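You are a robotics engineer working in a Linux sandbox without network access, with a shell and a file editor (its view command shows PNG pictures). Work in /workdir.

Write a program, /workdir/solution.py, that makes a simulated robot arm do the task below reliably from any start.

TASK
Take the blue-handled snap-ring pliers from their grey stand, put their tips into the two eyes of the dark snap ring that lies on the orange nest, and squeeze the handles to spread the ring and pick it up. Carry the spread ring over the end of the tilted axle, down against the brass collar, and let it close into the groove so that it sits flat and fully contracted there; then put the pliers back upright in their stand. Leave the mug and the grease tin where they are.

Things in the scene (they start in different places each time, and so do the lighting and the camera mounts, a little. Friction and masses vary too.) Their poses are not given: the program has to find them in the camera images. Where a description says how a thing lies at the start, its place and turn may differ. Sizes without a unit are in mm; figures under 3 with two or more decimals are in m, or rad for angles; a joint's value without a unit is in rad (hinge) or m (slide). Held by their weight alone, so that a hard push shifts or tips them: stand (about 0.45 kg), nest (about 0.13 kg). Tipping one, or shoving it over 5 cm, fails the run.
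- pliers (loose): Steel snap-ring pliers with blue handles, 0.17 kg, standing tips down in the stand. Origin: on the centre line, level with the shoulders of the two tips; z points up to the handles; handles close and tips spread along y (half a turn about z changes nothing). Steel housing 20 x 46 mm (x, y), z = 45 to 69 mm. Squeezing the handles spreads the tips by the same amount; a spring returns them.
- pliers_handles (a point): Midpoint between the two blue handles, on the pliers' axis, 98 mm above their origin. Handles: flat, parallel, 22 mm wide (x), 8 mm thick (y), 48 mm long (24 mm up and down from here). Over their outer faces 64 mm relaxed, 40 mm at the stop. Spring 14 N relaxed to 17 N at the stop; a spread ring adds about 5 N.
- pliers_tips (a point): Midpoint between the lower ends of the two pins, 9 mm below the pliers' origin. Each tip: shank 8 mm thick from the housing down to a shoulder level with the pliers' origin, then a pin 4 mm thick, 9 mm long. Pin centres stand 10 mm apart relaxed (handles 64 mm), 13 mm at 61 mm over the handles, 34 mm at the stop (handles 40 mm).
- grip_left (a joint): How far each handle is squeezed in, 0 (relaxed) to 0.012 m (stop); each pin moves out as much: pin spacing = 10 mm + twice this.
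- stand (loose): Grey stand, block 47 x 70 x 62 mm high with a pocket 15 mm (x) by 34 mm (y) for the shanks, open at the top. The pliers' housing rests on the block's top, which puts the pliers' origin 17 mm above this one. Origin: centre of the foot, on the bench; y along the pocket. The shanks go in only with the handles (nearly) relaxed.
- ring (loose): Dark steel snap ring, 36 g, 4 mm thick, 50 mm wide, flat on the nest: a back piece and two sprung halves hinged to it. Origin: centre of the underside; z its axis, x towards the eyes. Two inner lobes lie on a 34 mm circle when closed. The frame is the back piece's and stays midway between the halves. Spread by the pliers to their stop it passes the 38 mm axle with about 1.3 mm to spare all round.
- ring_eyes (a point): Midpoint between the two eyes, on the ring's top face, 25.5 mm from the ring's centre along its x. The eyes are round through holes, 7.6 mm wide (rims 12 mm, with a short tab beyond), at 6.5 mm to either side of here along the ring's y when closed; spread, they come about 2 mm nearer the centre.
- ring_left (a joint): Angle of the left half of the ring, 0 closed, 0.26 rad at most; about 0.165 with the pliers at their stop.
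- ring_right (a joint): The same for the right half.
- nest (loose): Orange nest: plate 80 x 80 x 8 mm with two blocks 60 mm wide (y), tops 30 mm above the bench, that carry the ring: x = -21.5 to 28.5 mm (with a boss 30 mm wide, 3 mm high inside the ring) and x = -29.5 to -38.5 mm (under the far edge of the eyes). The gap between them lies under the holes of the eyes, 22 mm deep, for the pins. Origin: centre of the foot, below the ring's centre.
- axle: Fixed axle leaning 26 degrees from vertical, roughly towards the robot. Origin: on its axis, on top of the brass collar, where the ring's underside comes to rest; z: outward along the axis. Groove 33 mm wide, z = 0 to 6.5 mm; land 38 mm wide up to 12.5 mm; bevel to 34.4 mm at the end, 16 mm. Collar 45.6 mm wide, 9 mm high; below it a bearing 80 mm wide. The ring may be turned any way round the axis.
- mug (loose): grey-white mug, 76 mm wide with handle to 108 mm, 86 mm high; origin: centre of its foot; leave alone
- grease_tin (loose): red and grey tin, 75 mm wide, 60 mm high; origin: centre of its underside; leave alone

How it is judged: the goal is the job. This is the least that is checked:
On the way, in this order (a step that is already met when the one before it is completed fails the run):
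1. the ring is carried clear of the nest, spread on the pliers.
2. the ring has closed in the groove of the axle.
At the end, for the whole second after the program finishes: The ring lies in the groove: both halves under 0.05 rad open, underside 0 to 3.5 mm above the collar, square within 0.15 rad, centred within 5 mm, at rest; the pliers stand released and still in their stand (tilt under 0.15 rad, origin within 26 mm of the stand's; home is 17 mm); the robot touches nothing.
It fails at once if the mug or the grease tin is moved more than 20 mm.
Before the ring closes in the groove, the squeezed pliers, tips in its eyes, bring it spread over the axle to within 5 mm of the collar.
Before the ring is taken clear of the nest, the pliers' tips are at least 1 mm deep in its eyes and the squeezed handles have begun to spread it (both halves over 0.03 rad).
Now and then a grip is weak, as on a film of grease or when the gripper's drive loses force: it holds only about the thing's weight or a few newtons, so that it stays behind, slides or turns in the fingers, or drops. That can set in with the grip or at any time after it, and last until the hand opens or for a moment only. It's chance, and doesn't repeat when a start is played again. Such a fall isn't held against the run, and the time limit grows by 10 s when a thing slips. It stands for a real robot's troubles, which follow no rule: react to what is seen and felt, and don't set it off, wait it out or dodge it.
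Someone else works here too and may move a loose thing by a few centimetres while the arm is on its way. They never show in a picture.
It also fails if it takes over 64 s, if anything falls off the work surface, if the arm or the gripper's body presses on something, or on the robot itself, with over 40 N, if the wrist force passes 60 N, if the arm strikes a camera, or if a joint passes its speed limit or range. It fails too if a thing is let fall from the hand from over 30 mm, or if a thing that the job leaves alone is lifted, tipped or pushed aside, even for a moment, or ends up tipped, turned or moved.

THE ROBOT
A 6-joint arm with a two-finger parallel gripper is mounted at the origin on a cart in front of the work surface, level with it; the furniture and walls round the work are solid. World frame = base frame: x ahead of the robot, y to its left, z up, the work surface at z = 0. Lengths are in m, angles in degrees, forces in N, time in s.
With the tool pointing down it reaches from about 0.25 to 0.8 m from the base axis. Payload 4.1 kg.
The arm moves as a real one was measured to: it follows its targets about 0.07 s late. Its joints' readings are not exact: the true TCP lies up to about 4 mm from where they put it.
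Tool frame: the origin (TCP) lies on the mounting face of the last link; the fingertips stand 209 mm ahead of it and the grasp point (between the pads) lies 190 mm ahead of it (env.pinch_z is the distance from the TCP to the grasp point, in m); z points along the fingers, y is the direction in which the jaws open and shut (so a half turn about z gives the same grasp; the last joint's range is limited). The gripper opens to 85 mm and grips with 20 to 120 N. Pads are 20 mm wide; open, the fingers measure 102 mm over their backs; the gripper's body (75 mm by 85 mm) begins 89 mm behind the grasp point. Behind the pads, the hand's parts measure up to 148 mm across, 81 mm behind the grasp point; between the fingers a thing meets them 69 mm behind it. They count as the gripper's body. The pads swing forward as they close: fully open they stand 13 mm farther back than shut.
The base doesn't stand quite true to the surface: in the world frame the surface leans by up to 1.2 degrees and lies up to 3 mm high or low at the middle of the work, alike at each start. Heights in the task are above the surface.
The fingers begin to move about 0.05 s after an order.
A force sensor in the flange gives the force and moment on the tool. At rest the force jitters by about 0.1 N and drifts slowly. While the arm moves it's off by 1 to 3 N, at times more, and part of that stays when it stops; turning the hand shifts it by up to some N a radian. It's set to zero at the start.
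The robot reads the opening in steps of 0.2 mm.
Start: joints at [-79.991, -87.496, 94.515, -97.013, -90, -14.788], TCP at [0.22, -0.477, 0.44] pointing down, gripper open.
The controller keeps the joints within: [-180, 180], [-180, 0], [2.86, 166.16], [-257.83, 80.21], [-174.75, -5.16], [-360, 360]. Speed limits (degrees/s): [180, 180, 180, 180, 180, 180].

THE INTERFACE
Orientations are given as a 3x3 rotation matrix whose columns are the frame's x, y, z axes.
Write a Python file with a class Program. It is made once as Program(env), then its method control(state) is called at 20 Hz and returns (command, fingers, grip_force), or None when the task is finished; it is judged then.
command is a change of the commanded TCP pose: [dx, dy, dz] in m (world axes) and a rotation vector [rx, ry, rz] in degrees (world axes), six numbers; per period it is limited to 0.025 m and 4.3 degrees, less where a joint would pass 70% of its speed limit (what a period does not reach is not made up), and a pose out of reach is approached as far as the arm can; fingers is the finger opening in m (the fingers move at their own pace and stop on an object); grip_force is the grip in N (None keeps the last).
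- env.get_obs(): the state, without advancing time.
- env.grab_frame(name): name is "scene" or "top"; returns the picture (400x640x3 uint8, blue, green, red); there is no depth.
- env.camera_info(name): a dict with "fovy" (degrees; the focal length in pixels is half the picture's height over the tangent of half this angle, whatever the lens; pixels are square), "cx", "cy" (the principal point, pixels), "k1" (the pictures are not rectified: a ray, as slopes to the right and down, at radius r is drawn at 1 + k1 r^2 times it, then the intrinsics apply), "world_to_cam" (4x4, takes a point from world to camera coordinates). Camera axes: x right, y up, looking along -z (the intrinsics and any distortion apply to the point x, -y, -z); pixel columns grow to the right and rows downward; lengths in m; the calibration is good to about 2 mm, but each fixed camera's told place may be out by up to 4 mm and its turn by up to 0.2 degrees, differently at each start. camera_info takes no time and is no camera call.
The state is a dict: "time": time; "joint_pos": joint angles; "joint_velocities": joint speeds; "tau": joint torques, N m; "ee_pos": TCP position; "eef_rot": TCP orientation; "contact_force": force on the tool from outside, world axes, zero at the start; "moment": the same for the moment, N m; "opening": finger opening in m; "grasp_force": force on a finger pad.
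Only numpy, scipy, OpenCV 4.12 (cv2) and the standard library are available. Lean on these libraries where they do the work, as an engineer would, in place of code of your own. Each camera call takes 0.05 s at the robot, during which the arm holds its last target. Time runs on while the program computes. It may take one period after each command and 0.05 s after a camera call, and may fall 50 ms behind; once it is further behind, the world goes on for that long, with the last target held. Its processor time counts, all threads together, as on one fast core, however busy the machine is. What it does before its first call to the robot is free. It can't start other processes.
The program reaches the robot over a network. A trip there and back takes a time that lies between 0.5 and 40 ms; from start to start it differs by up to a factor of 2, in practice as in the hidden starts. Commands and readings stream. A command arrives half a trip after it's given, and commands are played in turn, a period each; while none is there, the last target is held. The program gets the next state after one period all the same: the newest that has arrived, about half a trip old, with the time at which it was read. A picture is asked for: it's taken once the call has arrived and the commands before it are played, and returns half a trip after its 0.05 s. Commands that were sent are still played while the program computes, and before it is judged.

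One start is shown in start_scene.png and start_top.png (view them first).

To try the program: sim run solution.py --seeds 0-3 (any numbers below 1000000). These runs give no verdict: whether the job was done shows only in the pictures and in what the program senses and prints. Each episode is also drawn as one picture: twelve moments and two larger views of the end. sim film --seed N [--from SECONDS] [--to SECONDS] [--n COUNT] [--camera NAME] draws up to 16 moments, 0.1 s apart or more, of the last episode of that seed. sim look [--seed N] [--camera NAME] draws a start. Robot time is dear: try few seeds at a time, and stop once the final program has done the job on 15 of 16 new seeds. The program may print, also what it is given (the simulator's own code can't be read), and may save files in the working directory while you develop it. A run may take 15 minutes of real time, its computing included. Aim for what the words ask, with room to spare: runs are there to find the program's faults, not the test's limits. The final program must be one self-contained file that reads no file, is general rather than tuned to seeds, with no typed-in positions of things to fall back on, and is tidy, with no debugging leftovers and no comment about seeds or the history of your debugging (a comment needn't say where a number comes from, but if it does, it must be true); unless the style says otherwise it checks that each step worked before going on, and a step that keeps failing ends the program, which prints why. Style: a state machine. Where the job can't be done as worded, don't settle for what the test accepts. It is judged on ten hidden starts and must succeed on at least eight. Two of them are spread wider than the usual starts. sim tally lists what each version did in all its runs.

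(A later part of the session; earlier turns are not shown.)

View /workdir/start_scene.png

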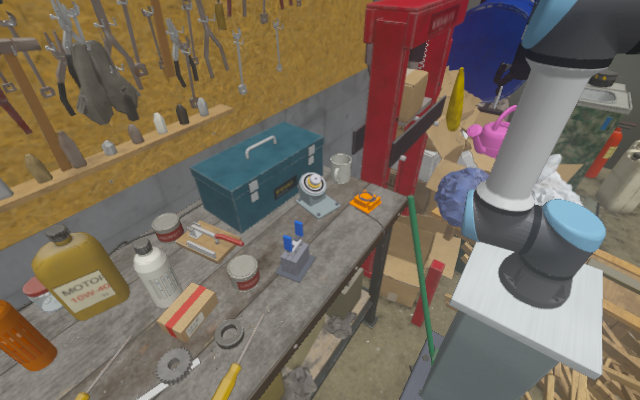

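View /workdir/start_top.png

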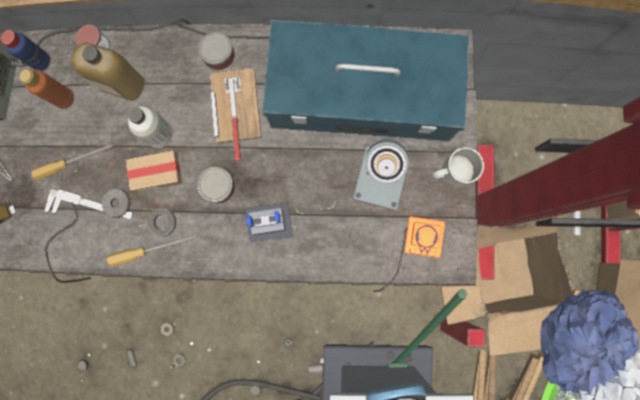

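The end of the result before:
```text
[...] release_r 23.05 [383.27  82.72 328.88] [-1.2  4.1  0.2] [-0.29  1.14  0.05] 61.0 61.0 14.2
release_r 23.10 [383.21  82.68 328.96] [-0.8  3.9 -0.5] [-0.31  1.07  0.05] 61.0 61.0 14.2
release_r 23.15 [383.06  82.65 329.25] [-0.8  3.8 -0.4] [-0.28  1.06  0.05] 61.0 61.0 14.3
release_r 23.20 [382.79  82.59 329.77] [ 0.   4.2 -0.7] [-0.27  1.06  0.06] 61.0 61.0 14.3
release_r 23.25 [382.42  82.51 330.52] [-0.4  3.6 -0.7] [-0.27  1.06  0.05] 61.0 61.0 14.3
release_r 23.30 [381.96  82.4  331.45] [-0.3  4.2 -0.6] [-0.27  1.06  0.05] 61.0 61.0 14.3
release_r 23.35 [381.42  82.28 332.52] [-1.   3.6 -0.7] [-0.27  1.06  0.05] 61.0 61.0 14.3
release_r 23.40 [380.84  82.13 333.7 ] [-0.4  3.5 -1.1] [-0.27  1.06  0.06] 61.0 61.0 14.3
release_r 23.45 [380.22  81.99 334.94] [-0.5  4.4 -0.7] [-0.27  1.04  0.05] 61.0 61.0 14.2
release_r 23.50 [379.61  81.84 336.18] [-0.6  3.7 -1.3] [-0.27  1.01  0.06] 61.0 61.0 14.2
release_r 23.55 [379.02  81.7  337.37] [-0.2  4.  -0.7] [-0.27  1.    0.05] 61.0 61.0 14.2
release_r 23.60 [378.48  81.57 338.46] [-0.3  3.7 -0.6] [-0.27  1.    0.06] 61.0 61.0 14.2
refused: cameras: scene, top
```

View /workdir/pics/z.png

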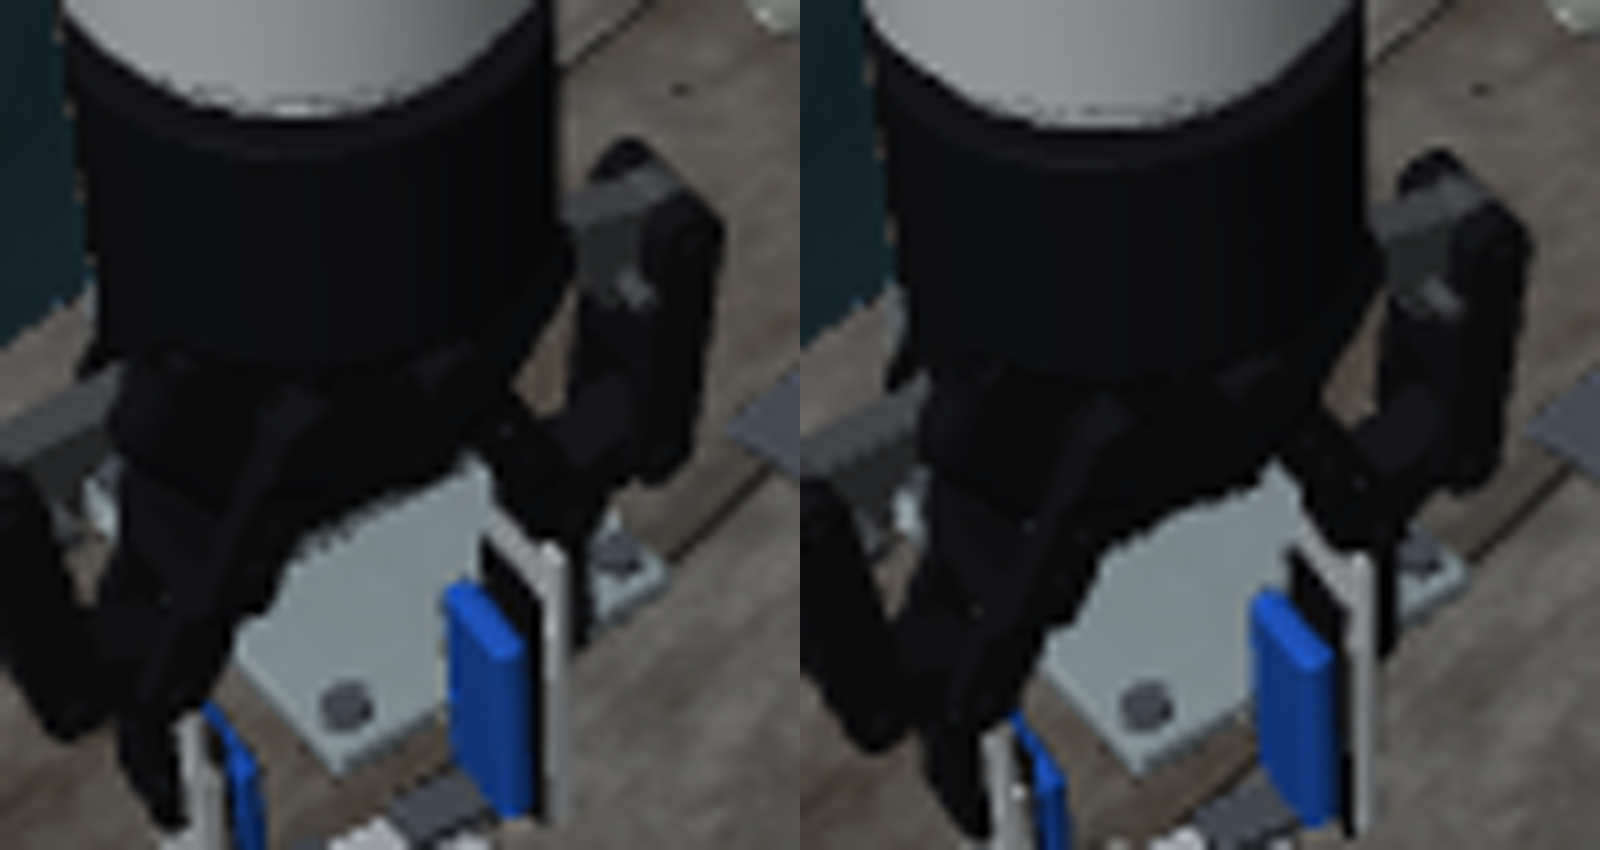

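```bash
cd /workdir; python3 - <<'E'
import cv2,numpy as np
im=cv2.imread('pics/part_0_2.png')
cv2.imwrite('pics/z.png',np.hstack([cv2.resize(im[245:375,230+o:330+o],None,fx=9,fy=9,interpolation=cv2.INTER_CUBIC) for o in(0,600)]))
E
```

View /workdir/pics/z.png

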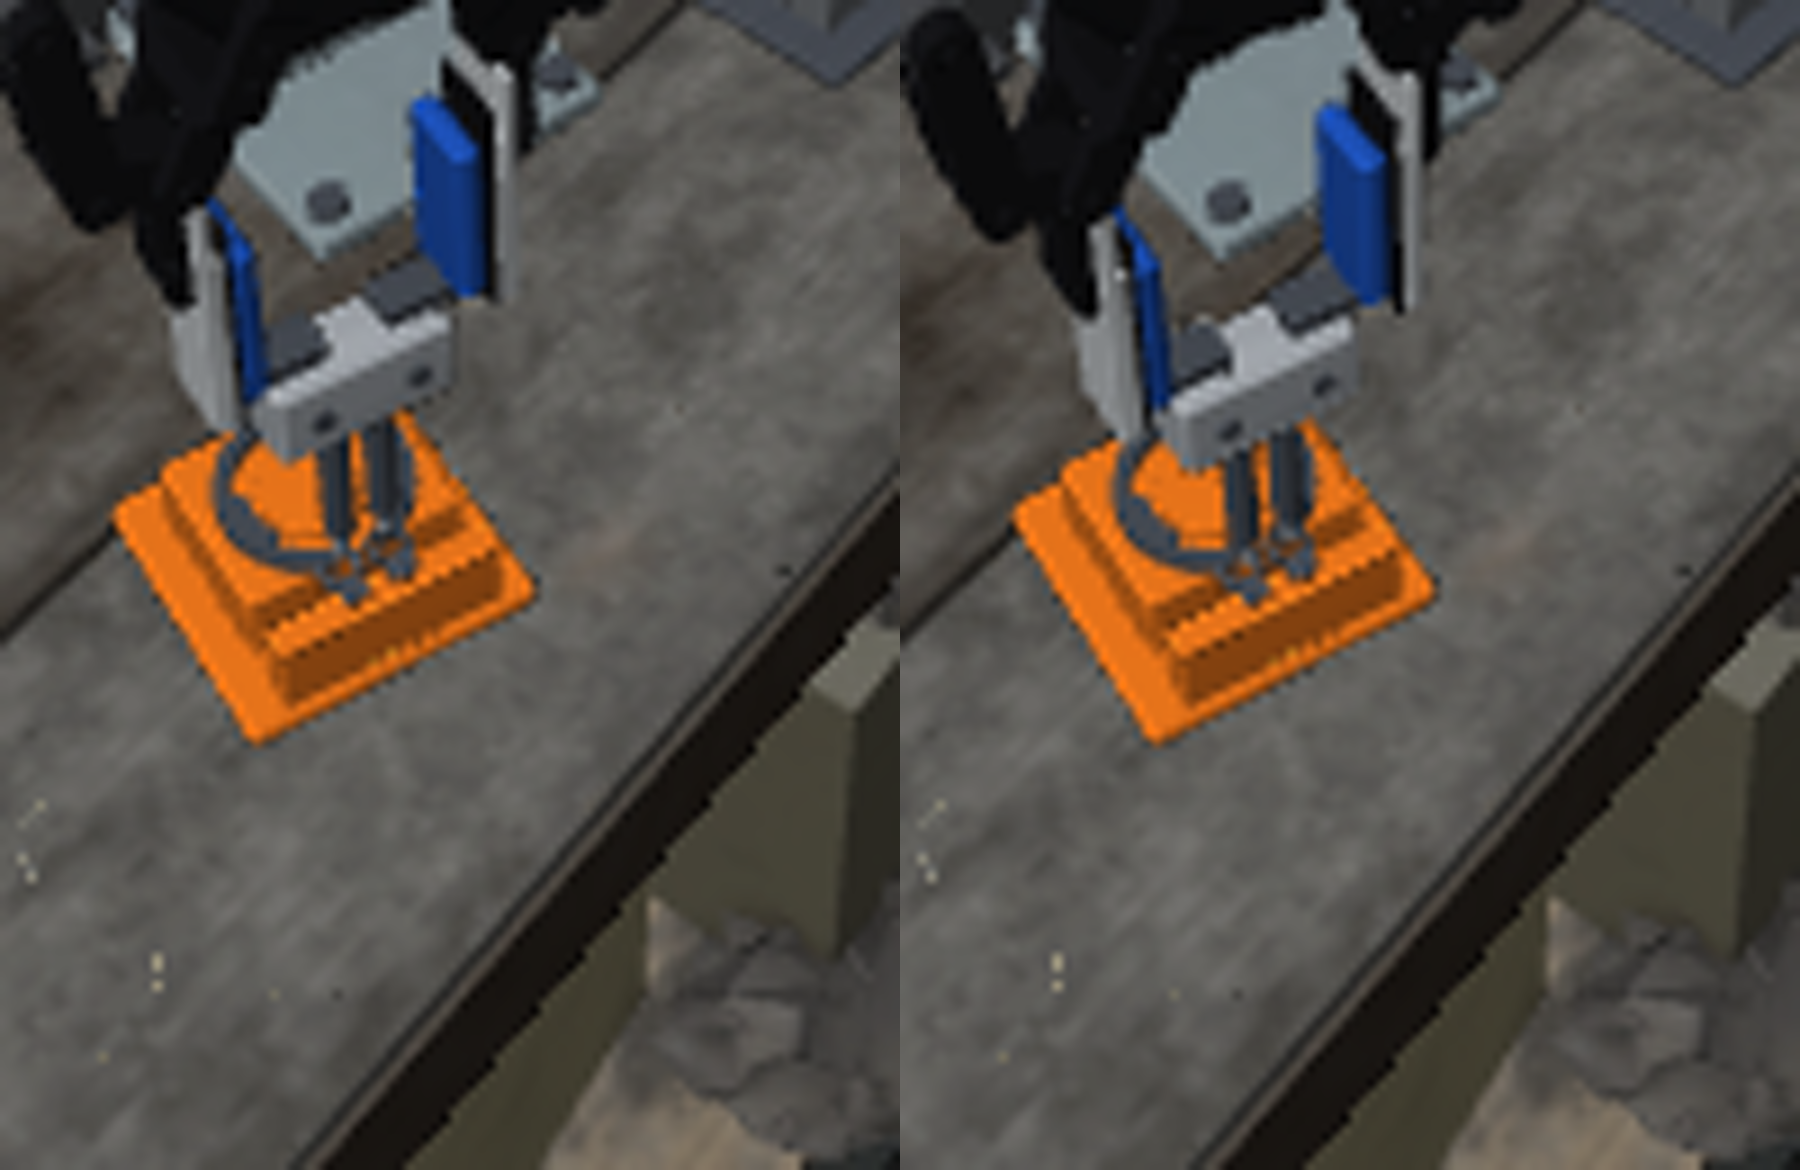

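```bash
cd /workdir; cat > x_cal.py <<'E'
def take_pliers(self):
    world, arm = self.world, self.arm
    yield from arm.squeeze(HOLD, rate=35)
    world.belief.reset("grip", shift(z=-GRIP_HEIGHT), doubt((3, 0.2, 2), (0.15, 1.5, 0.2)))
    yield from self.carry(self.raised(world.held_pliers()))
    def at(tag,p,yaw,tilt=0):
        yield from self.carry(pose(p)@turn(Z,yaw*DEG)@turn(Y,tilt*DEG)); _S['tag']=tag; world.photograph('scene','top')
    for yaw in(225,190,160,135,100): yield from at('near',(.42,.44,.33),yaw)
    for yaw,t in((150,38),(180,50),(205,38)): yield from at('tilt',(.55,.25,.15),yaw,t)
    for yaw in(225,135): yield from at('near',(.42,.44,.33),yaw)
    for yaw in(135,180,225): yield from at('low',(.46,.40,.11),yaw)
Program.take_pliers=take_pliers
E
cp data/r2.pkl data/r2a.pkl; python3 go.py 2 x_cal.py; mv data/r2.pkl data/rcal.pkl
python3 - <<'E'
from off import *
L=pickle.load(open('data/rcal.pkl','rb'));w,_=run(2);T=[]
for t,st,p,b in L['pics'][2:-1]:
    w.belief.__dict__.update(b);w.arm.read(st);n='top' if t=='tilt' else 'scene'
    u,v=w.cameras[n].project((inv(w.belief[n])@w.held_pliers()@shift(z=65))[:3,3]).astype(int);r=60 if t=='near' else 35
    T.append(cv2.resize(cv2.getRectSubPix(p[n],(int(r*1.4),2*r),(u+.5,v+.5)),(385,550),interpolation=cv2.INTER_CUBIC))
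T+=[T[0]*0]*2
cv2.imwrite('pics/z.png',np.vstack([np.hstack(T[i:i+5]) for i in range(0,15,5)]))
rng=np.random.default_rng(0);R=[]
for _ in range(300):
    a=rng.uniform(0,7);c=rng.uniform(45,55,2);P=circle(20,4)@pose(rotvec=Z*a)[:2,:2]+c;im=np.zeros((100,100),np.uint8);cv2.fillConvexPoly(im,np.round(P*16).astype(np.int32),1,shift=4);m=cv2.moments(im)
    R.append([(np.sqrt(m['m00'])-800**.5)/2,m['m10']/m['m00']-c[0],m['m01']/m['m00']-c[1]])
print(np.mean(R,0))
E
```

View /workdir/pics/z.png

```text
seed 2: ran (28.45 s, 0.61 s of it while the program computed)
  peaks (forces smoothed over 0.04 s; joint_speed as a share of its limit): {'wrist_N': 2.96, 'joint_speed': 0.49}
seed 2 drawn, picture: /workdir/pics/film_14_2.png
1 run
[0.48 0.01 0.02]
```

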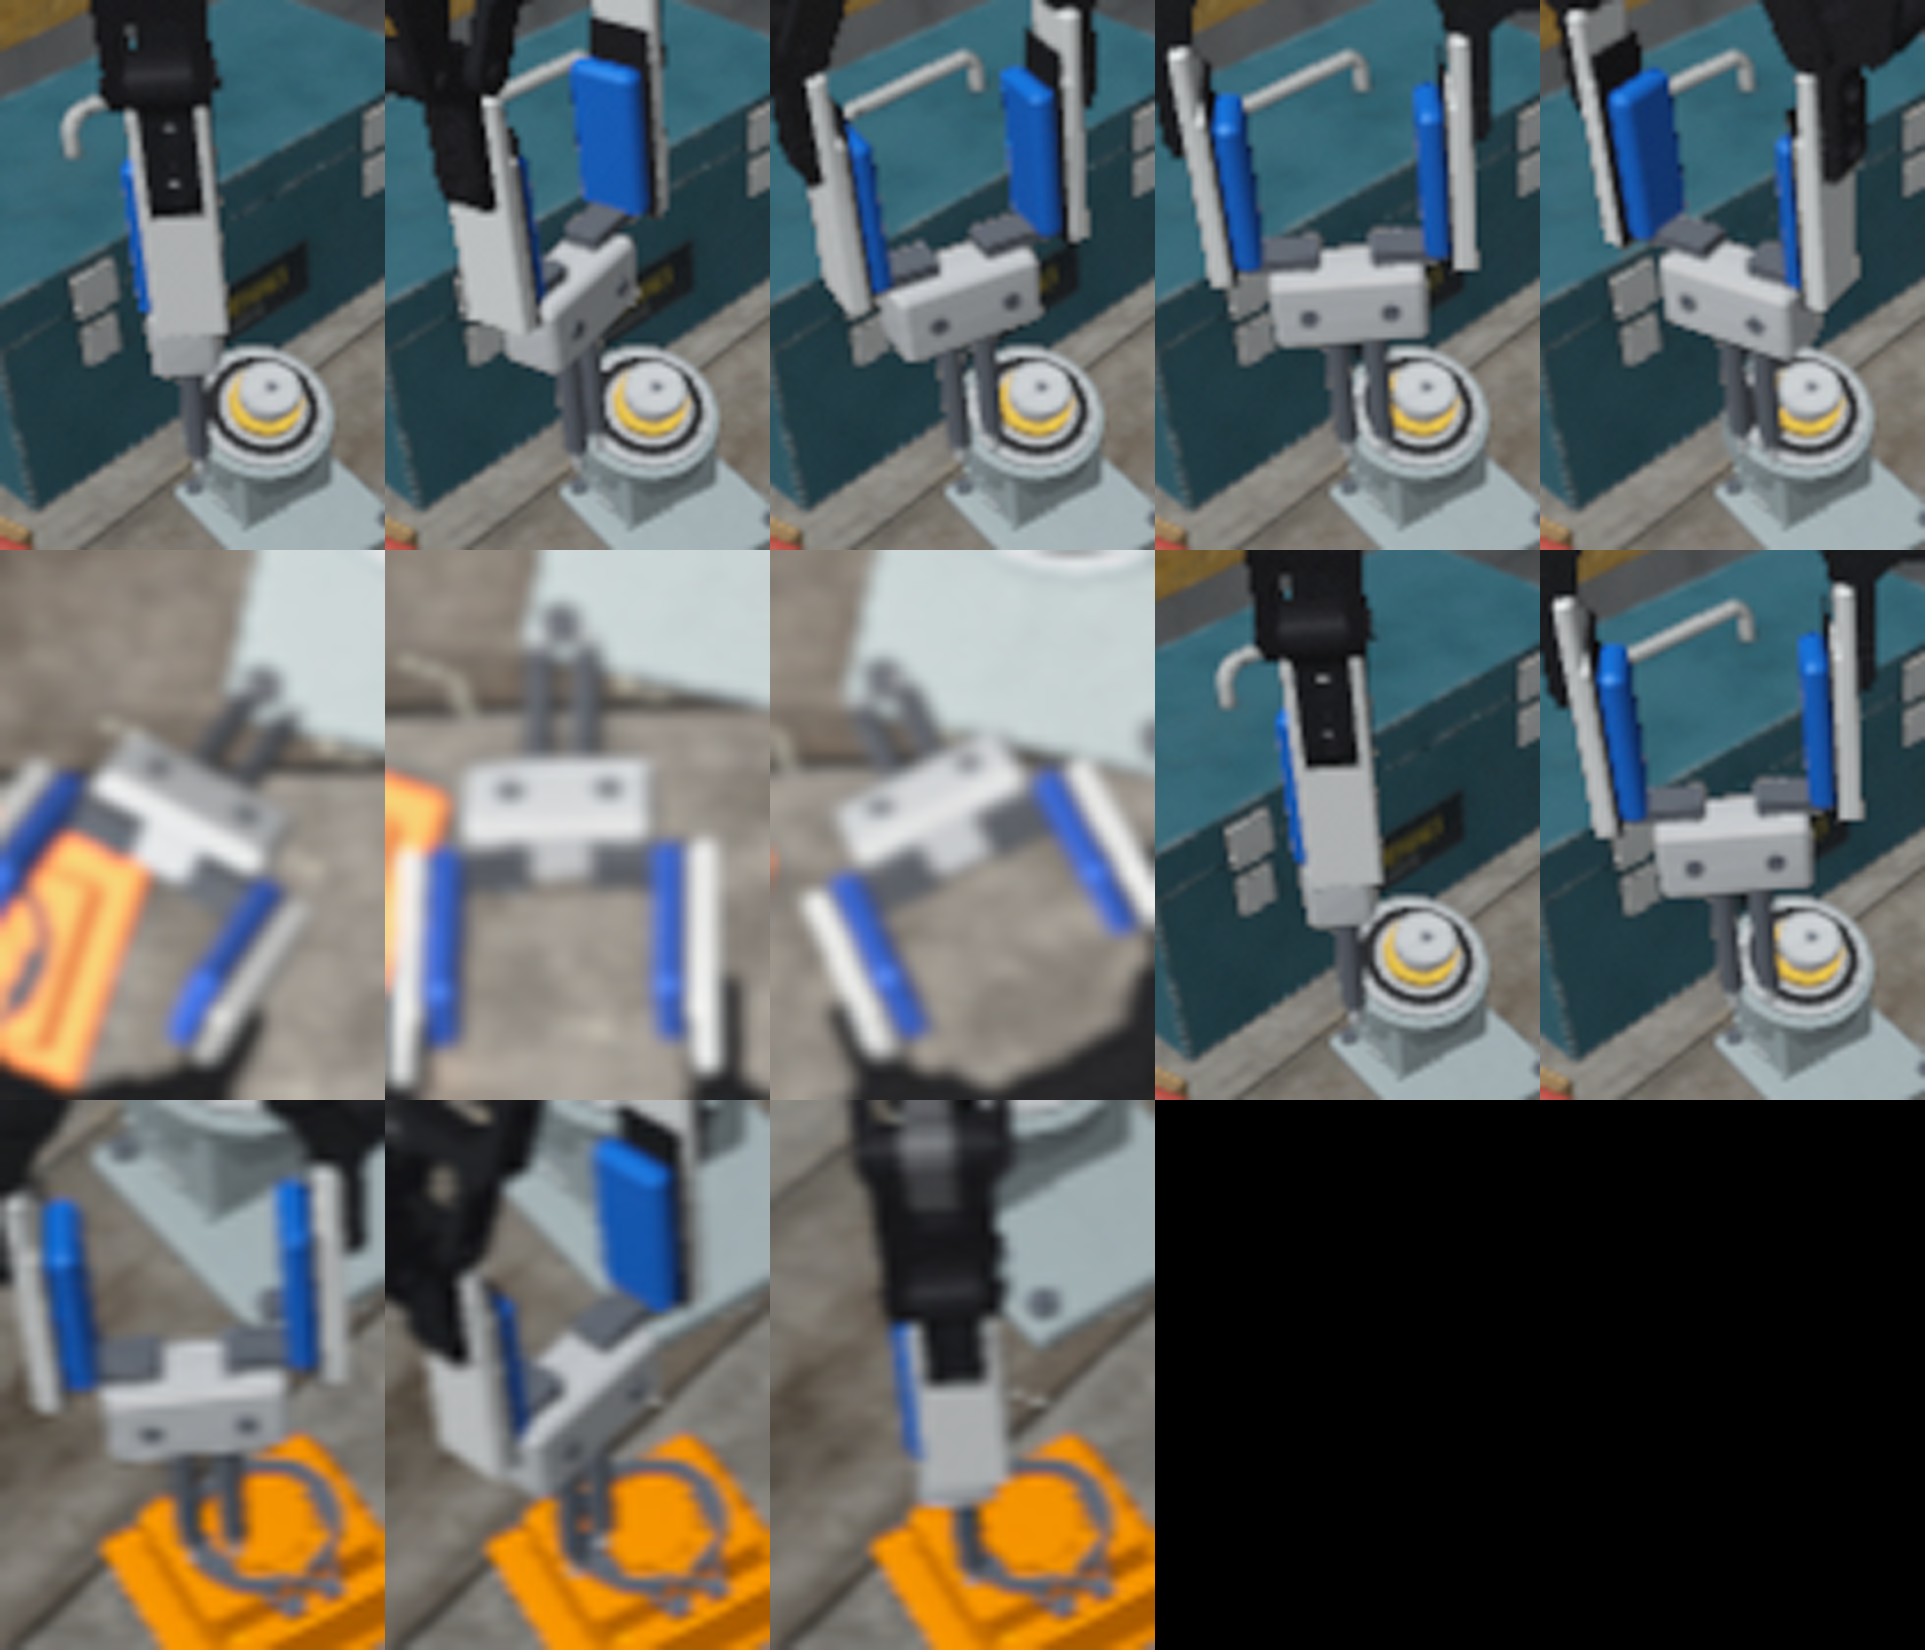

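```bash
cd /workdir; cat > t6.py <<'E'
from off import *
K=dict(px=9.5,p1=1.5,pz0=-20,pz1=34,fx=10.4,f1=7.2,fz0=-19,fz1=44,lx=7.2,l1=11.5,lz0=17,hx=10.7,hy=3.6,hz=23.7,hc=1.5,bx=9.7,by=22.5,bz=11.7,bc=1.5,sr=3.7,sz=1,ax=6,a0=9,az0=69,az1=75.5,rr=2.7,ry=12.5,rz=57,rx=10.5,pr=1.7,pz=-8)
ON=turn(X,np.pi/2)
def rb(p,l,x,y,z,c,f): return Prism(p,l,[(x,z-c),(x-c,z),(c-x,z),(-x,z-c),(-x,c-z),(c-x,-z),(x-c,-z),(x,c-z)],(-y,y),f@ON)
_i=Prism.__init__
def init(s,paint,layer,outline,*a,**k):
    _i(s,paint,layer,outline,*a,**k);n=len(outline);s.paints=[(paint,x) for x in['b','t',*(np.arange(n)*8//n)]]
Prism.__init__=init;Shape.UNSHADED+=('pin','shank','rivet','pad','link')
def PS(g,with_tips=True):
    k=K;sq=(64-g)/2;P=[rb('housing',13,k['bx'],k['by'],k['bz'],k['bc'],shift(z=57))]
    for s in(-1,1):
        tip=shift(y=s*(5+sq))
        P+=[box('lever',14,(-k['ax'],k['ax']),sorted((s*(k['a0']-sq),s*(28-sq))),(k['az0'],k['az1'])),rb('handle',15,k['hx'],k['hy'],k['hz'],k['hc'],shift(0,s*(28-sq),98))]
        P+=[disc('rivet',13.5,k['rr'],(k['rx']-.01,k['rx']),f@shift(0,s*k['ry'],k['rz'])@turn(Y,np.pi/2),8) for f in BOTH_SIDES]
        for p in P[-2:]:p.faces,p.paints=p.faces[1:2],p.paints[1:2]
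        if with_tips:P+=[disc('pin',9,k['pr'],(k['pz'],k['sz']),tip,8),disc('shank',12,k['sr'],(k['sz'],47),tip,8)]
    return Shape(P)
def FS(g):
    k=K;P=[]
    for i,side in enumerate(BOTH_SIDES):
        f=side@shift(y=g/2)
        P+=[box('pad',15,(-k['px'],k['px']),(0,k['p1']),(k['pz0'],k['pz1']),f),box(('f',i),15,(-k['fx'],k['fx']),(k['p1'],k['f1']),(k['fz0'],k['fz1']),f),box('link',15,(-k['lx'],k['lx']),(k['f1'],k['l1']),(k['lz0'],55),f)]
    return Shape(P)
S.pliers_shape=PS;S.fingers_shape=FS
cap=[];_f=Window.fit
def fit(s,la,p,b):
    r=_f(s,la,p,b);cap.append((s,la(r[0]),r));return r
Window.fit=fit
V=[];G=[]
for j,(f,sd,sl) in enumerate([('cal',2,slice(2,-1)),('0',0,slice(1,4)),('1',1,slice(1,4)),('2a',2,slice(1,4))]):
    L=pickle.load(open(f'data/r{f}.pkl','rb'));w,_=run(sd);w.belief.__dict__.update(L['pics'][2][3]);G.append(np.zeros(3))
    for t,st,p,b in L['pics'][sl]:
        n='top' if t in('tilt','inspect_pliers') else 'scene'
        w.arm.read(st);w.pictures[n]=p[n].astype(np.float32);g=w.gap()
        w.sight_hand(n,[Body(PS(g),w.held_pliers,60,[Y])] if g<70 else [],(3,2,1.2,.4));win,lay,r=cap[-1]
        V.append([j,t,g,win,lay[0][1]])
K0=dict(K);keys=[k for k in K if k!='fz0'];N=len(keys)
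def sh(g,a=None,d=0):
    if a:K[a]+=d
    r=[FS(g)]+([PS(g)] if g<70 else [])
    if a:K[a]-=d
    return r
def lay(s,T,x): return list(zip(s,[T,T@shift(x[0],0,x[1]-35)@turn(Y,x[2]*DEG)@shift(z=-60)]))
for it in range(10):
    H=np.diag([1500.]*N+[100]*12);B=np.r_[[1500.*(K0[k]-K[k]) for k in keys],np.zeros(12)];tiles=[];out=[]
    SH={g:(sh(g),[(sh(g,a,.5),sh(g,a,-.5)) for a in keys]) for g in{v[2] for v in V}}
    for v in V:
        j,t,g,win,T=v;s,ss=SH[g];x=G[j];c=win.cover(lay(s,T,x));pt=win.painter(c,win.visible*1.);e=(win.seen-pt(c))*win.visible[...,None];wt=np.repeat((win.visible/(1+(e**2).mean(-1)/25**2)).ravel(),3)*(.4 if t=='near' else 1)
        D=lambda a,b:pt(win.cover(a)-win.cover(b)).ravel()
        J=[D(lay(s,M@T,x),lay(s,inv(M)@T,x)) for M in(shift(.5),shift(0,.5))]+[D(lay(a,T,x),lay(b,T,x))*(it>2) for a,b in ss]+[D(lay(s,T,x+d),lay(s,T,x-d)) for d in np.eye(3)*.5]
        J=np.array(J,float).T;h=(J.T*wt)@J;gg=(J.T*wt)@e.ravel();Q=h[2:,:2]@inv(h[:2,:2]);ix=np.r_[:N,N+3*j:N+3*j+3];hh=h[2:,2:]-Q@h[:2,2:];g1=gg[2:]-Q@gg[:2];H[np.ix_(ix,ix)]+=hh;B[ix]+=g1
        out.append((v,h,gg,ix,g1[-1]/(hh[-1,-1]+1)))
        tiles.append((t,win.seen.astype(np.uint8),(pt(c)*(.4+.6*win.visible[...,None])).clip(0,255).astype(np.uint8)))
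    d=np.linalg.solve(H,B)
    for a,u in zip(keys,d):K[a]+=u
    for j in range(4):G[j]=G[j]+d[N+3*j:N+3*j+3]
    for v,h,gg,ix,_ in out:v[4]=shift(*np.linalg.solve(h[:2,:2],gg[:2]-h[:2,2:]@d[ix]))@v[4]
print({a:round(float(v),1) for a,v in K.items()},G);print([(o[0][1],round(float(o[4]),1)) for o in out])
pickle.dump({'tiles':tiles},open('data/rx.pkl','wb'))
E
OMP_NUM_THREADS=1 python3 t6.py; python3 show.py x i 0
```

View /workdir/pics/z.png

```text
{'px': 9.2, 'p1': 1.4, 'pz0': -20.4, 'pz1': 39.4, 'fx': 9.7, 'f1': 7.5, 'fz0': -19.0, 'fz1': 46.0, 'lx': 6.6, 'l1': 13.1, 'lz0': 22.3, 'hx': 10.4, 'hy': 2.8, 'hz': 23.4, 'hc': 1.8, 'bx': 10.0, 'by': 22.2, 'bz': 11.1, 'bc': 1.6, 'sr': 3.7, 'sz': 1.1, 'ax': 6.6, 'a0': 8.8, 'az0': 71.7, 'az1': 73.8, 'rr': 3.0, 'ry': 12.0, 'rz': 57.1, 'rx': 10.7, 'pr': 1.6, 'pz': -7.3} [array([-2.69,  2.96,  0.03]), array([ 0.6 ,  3.3 , -1.69]), array([ 0.23,  2.93, -0.78]), array([-1.79,  3.7 , -0.77])]
[('near', -0.3), ('near', -0.1), ('near', -0.2), ('near', 0.3), ('near', 0.4), ('tilt', -0.5), ('tilt', -0.1), ('tilt', -0.1), ('near', -0.3), ('near', 0.4), ('low', 0.0), ('low', -0.1), ('low', -0.3), ('reach_for_pliers', 0.0), ('inspect_pliers', -0.0), ('enter_eyes', 0.0), ('reach_for_pliers', 0.0), ('inspect_pliers', 0.0), ('enter_eyes', 0.1), ('reach_for_pliers', 0.0), ('inspect_pliers', -0.1), ('enter_eyes', 0.0)]
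```

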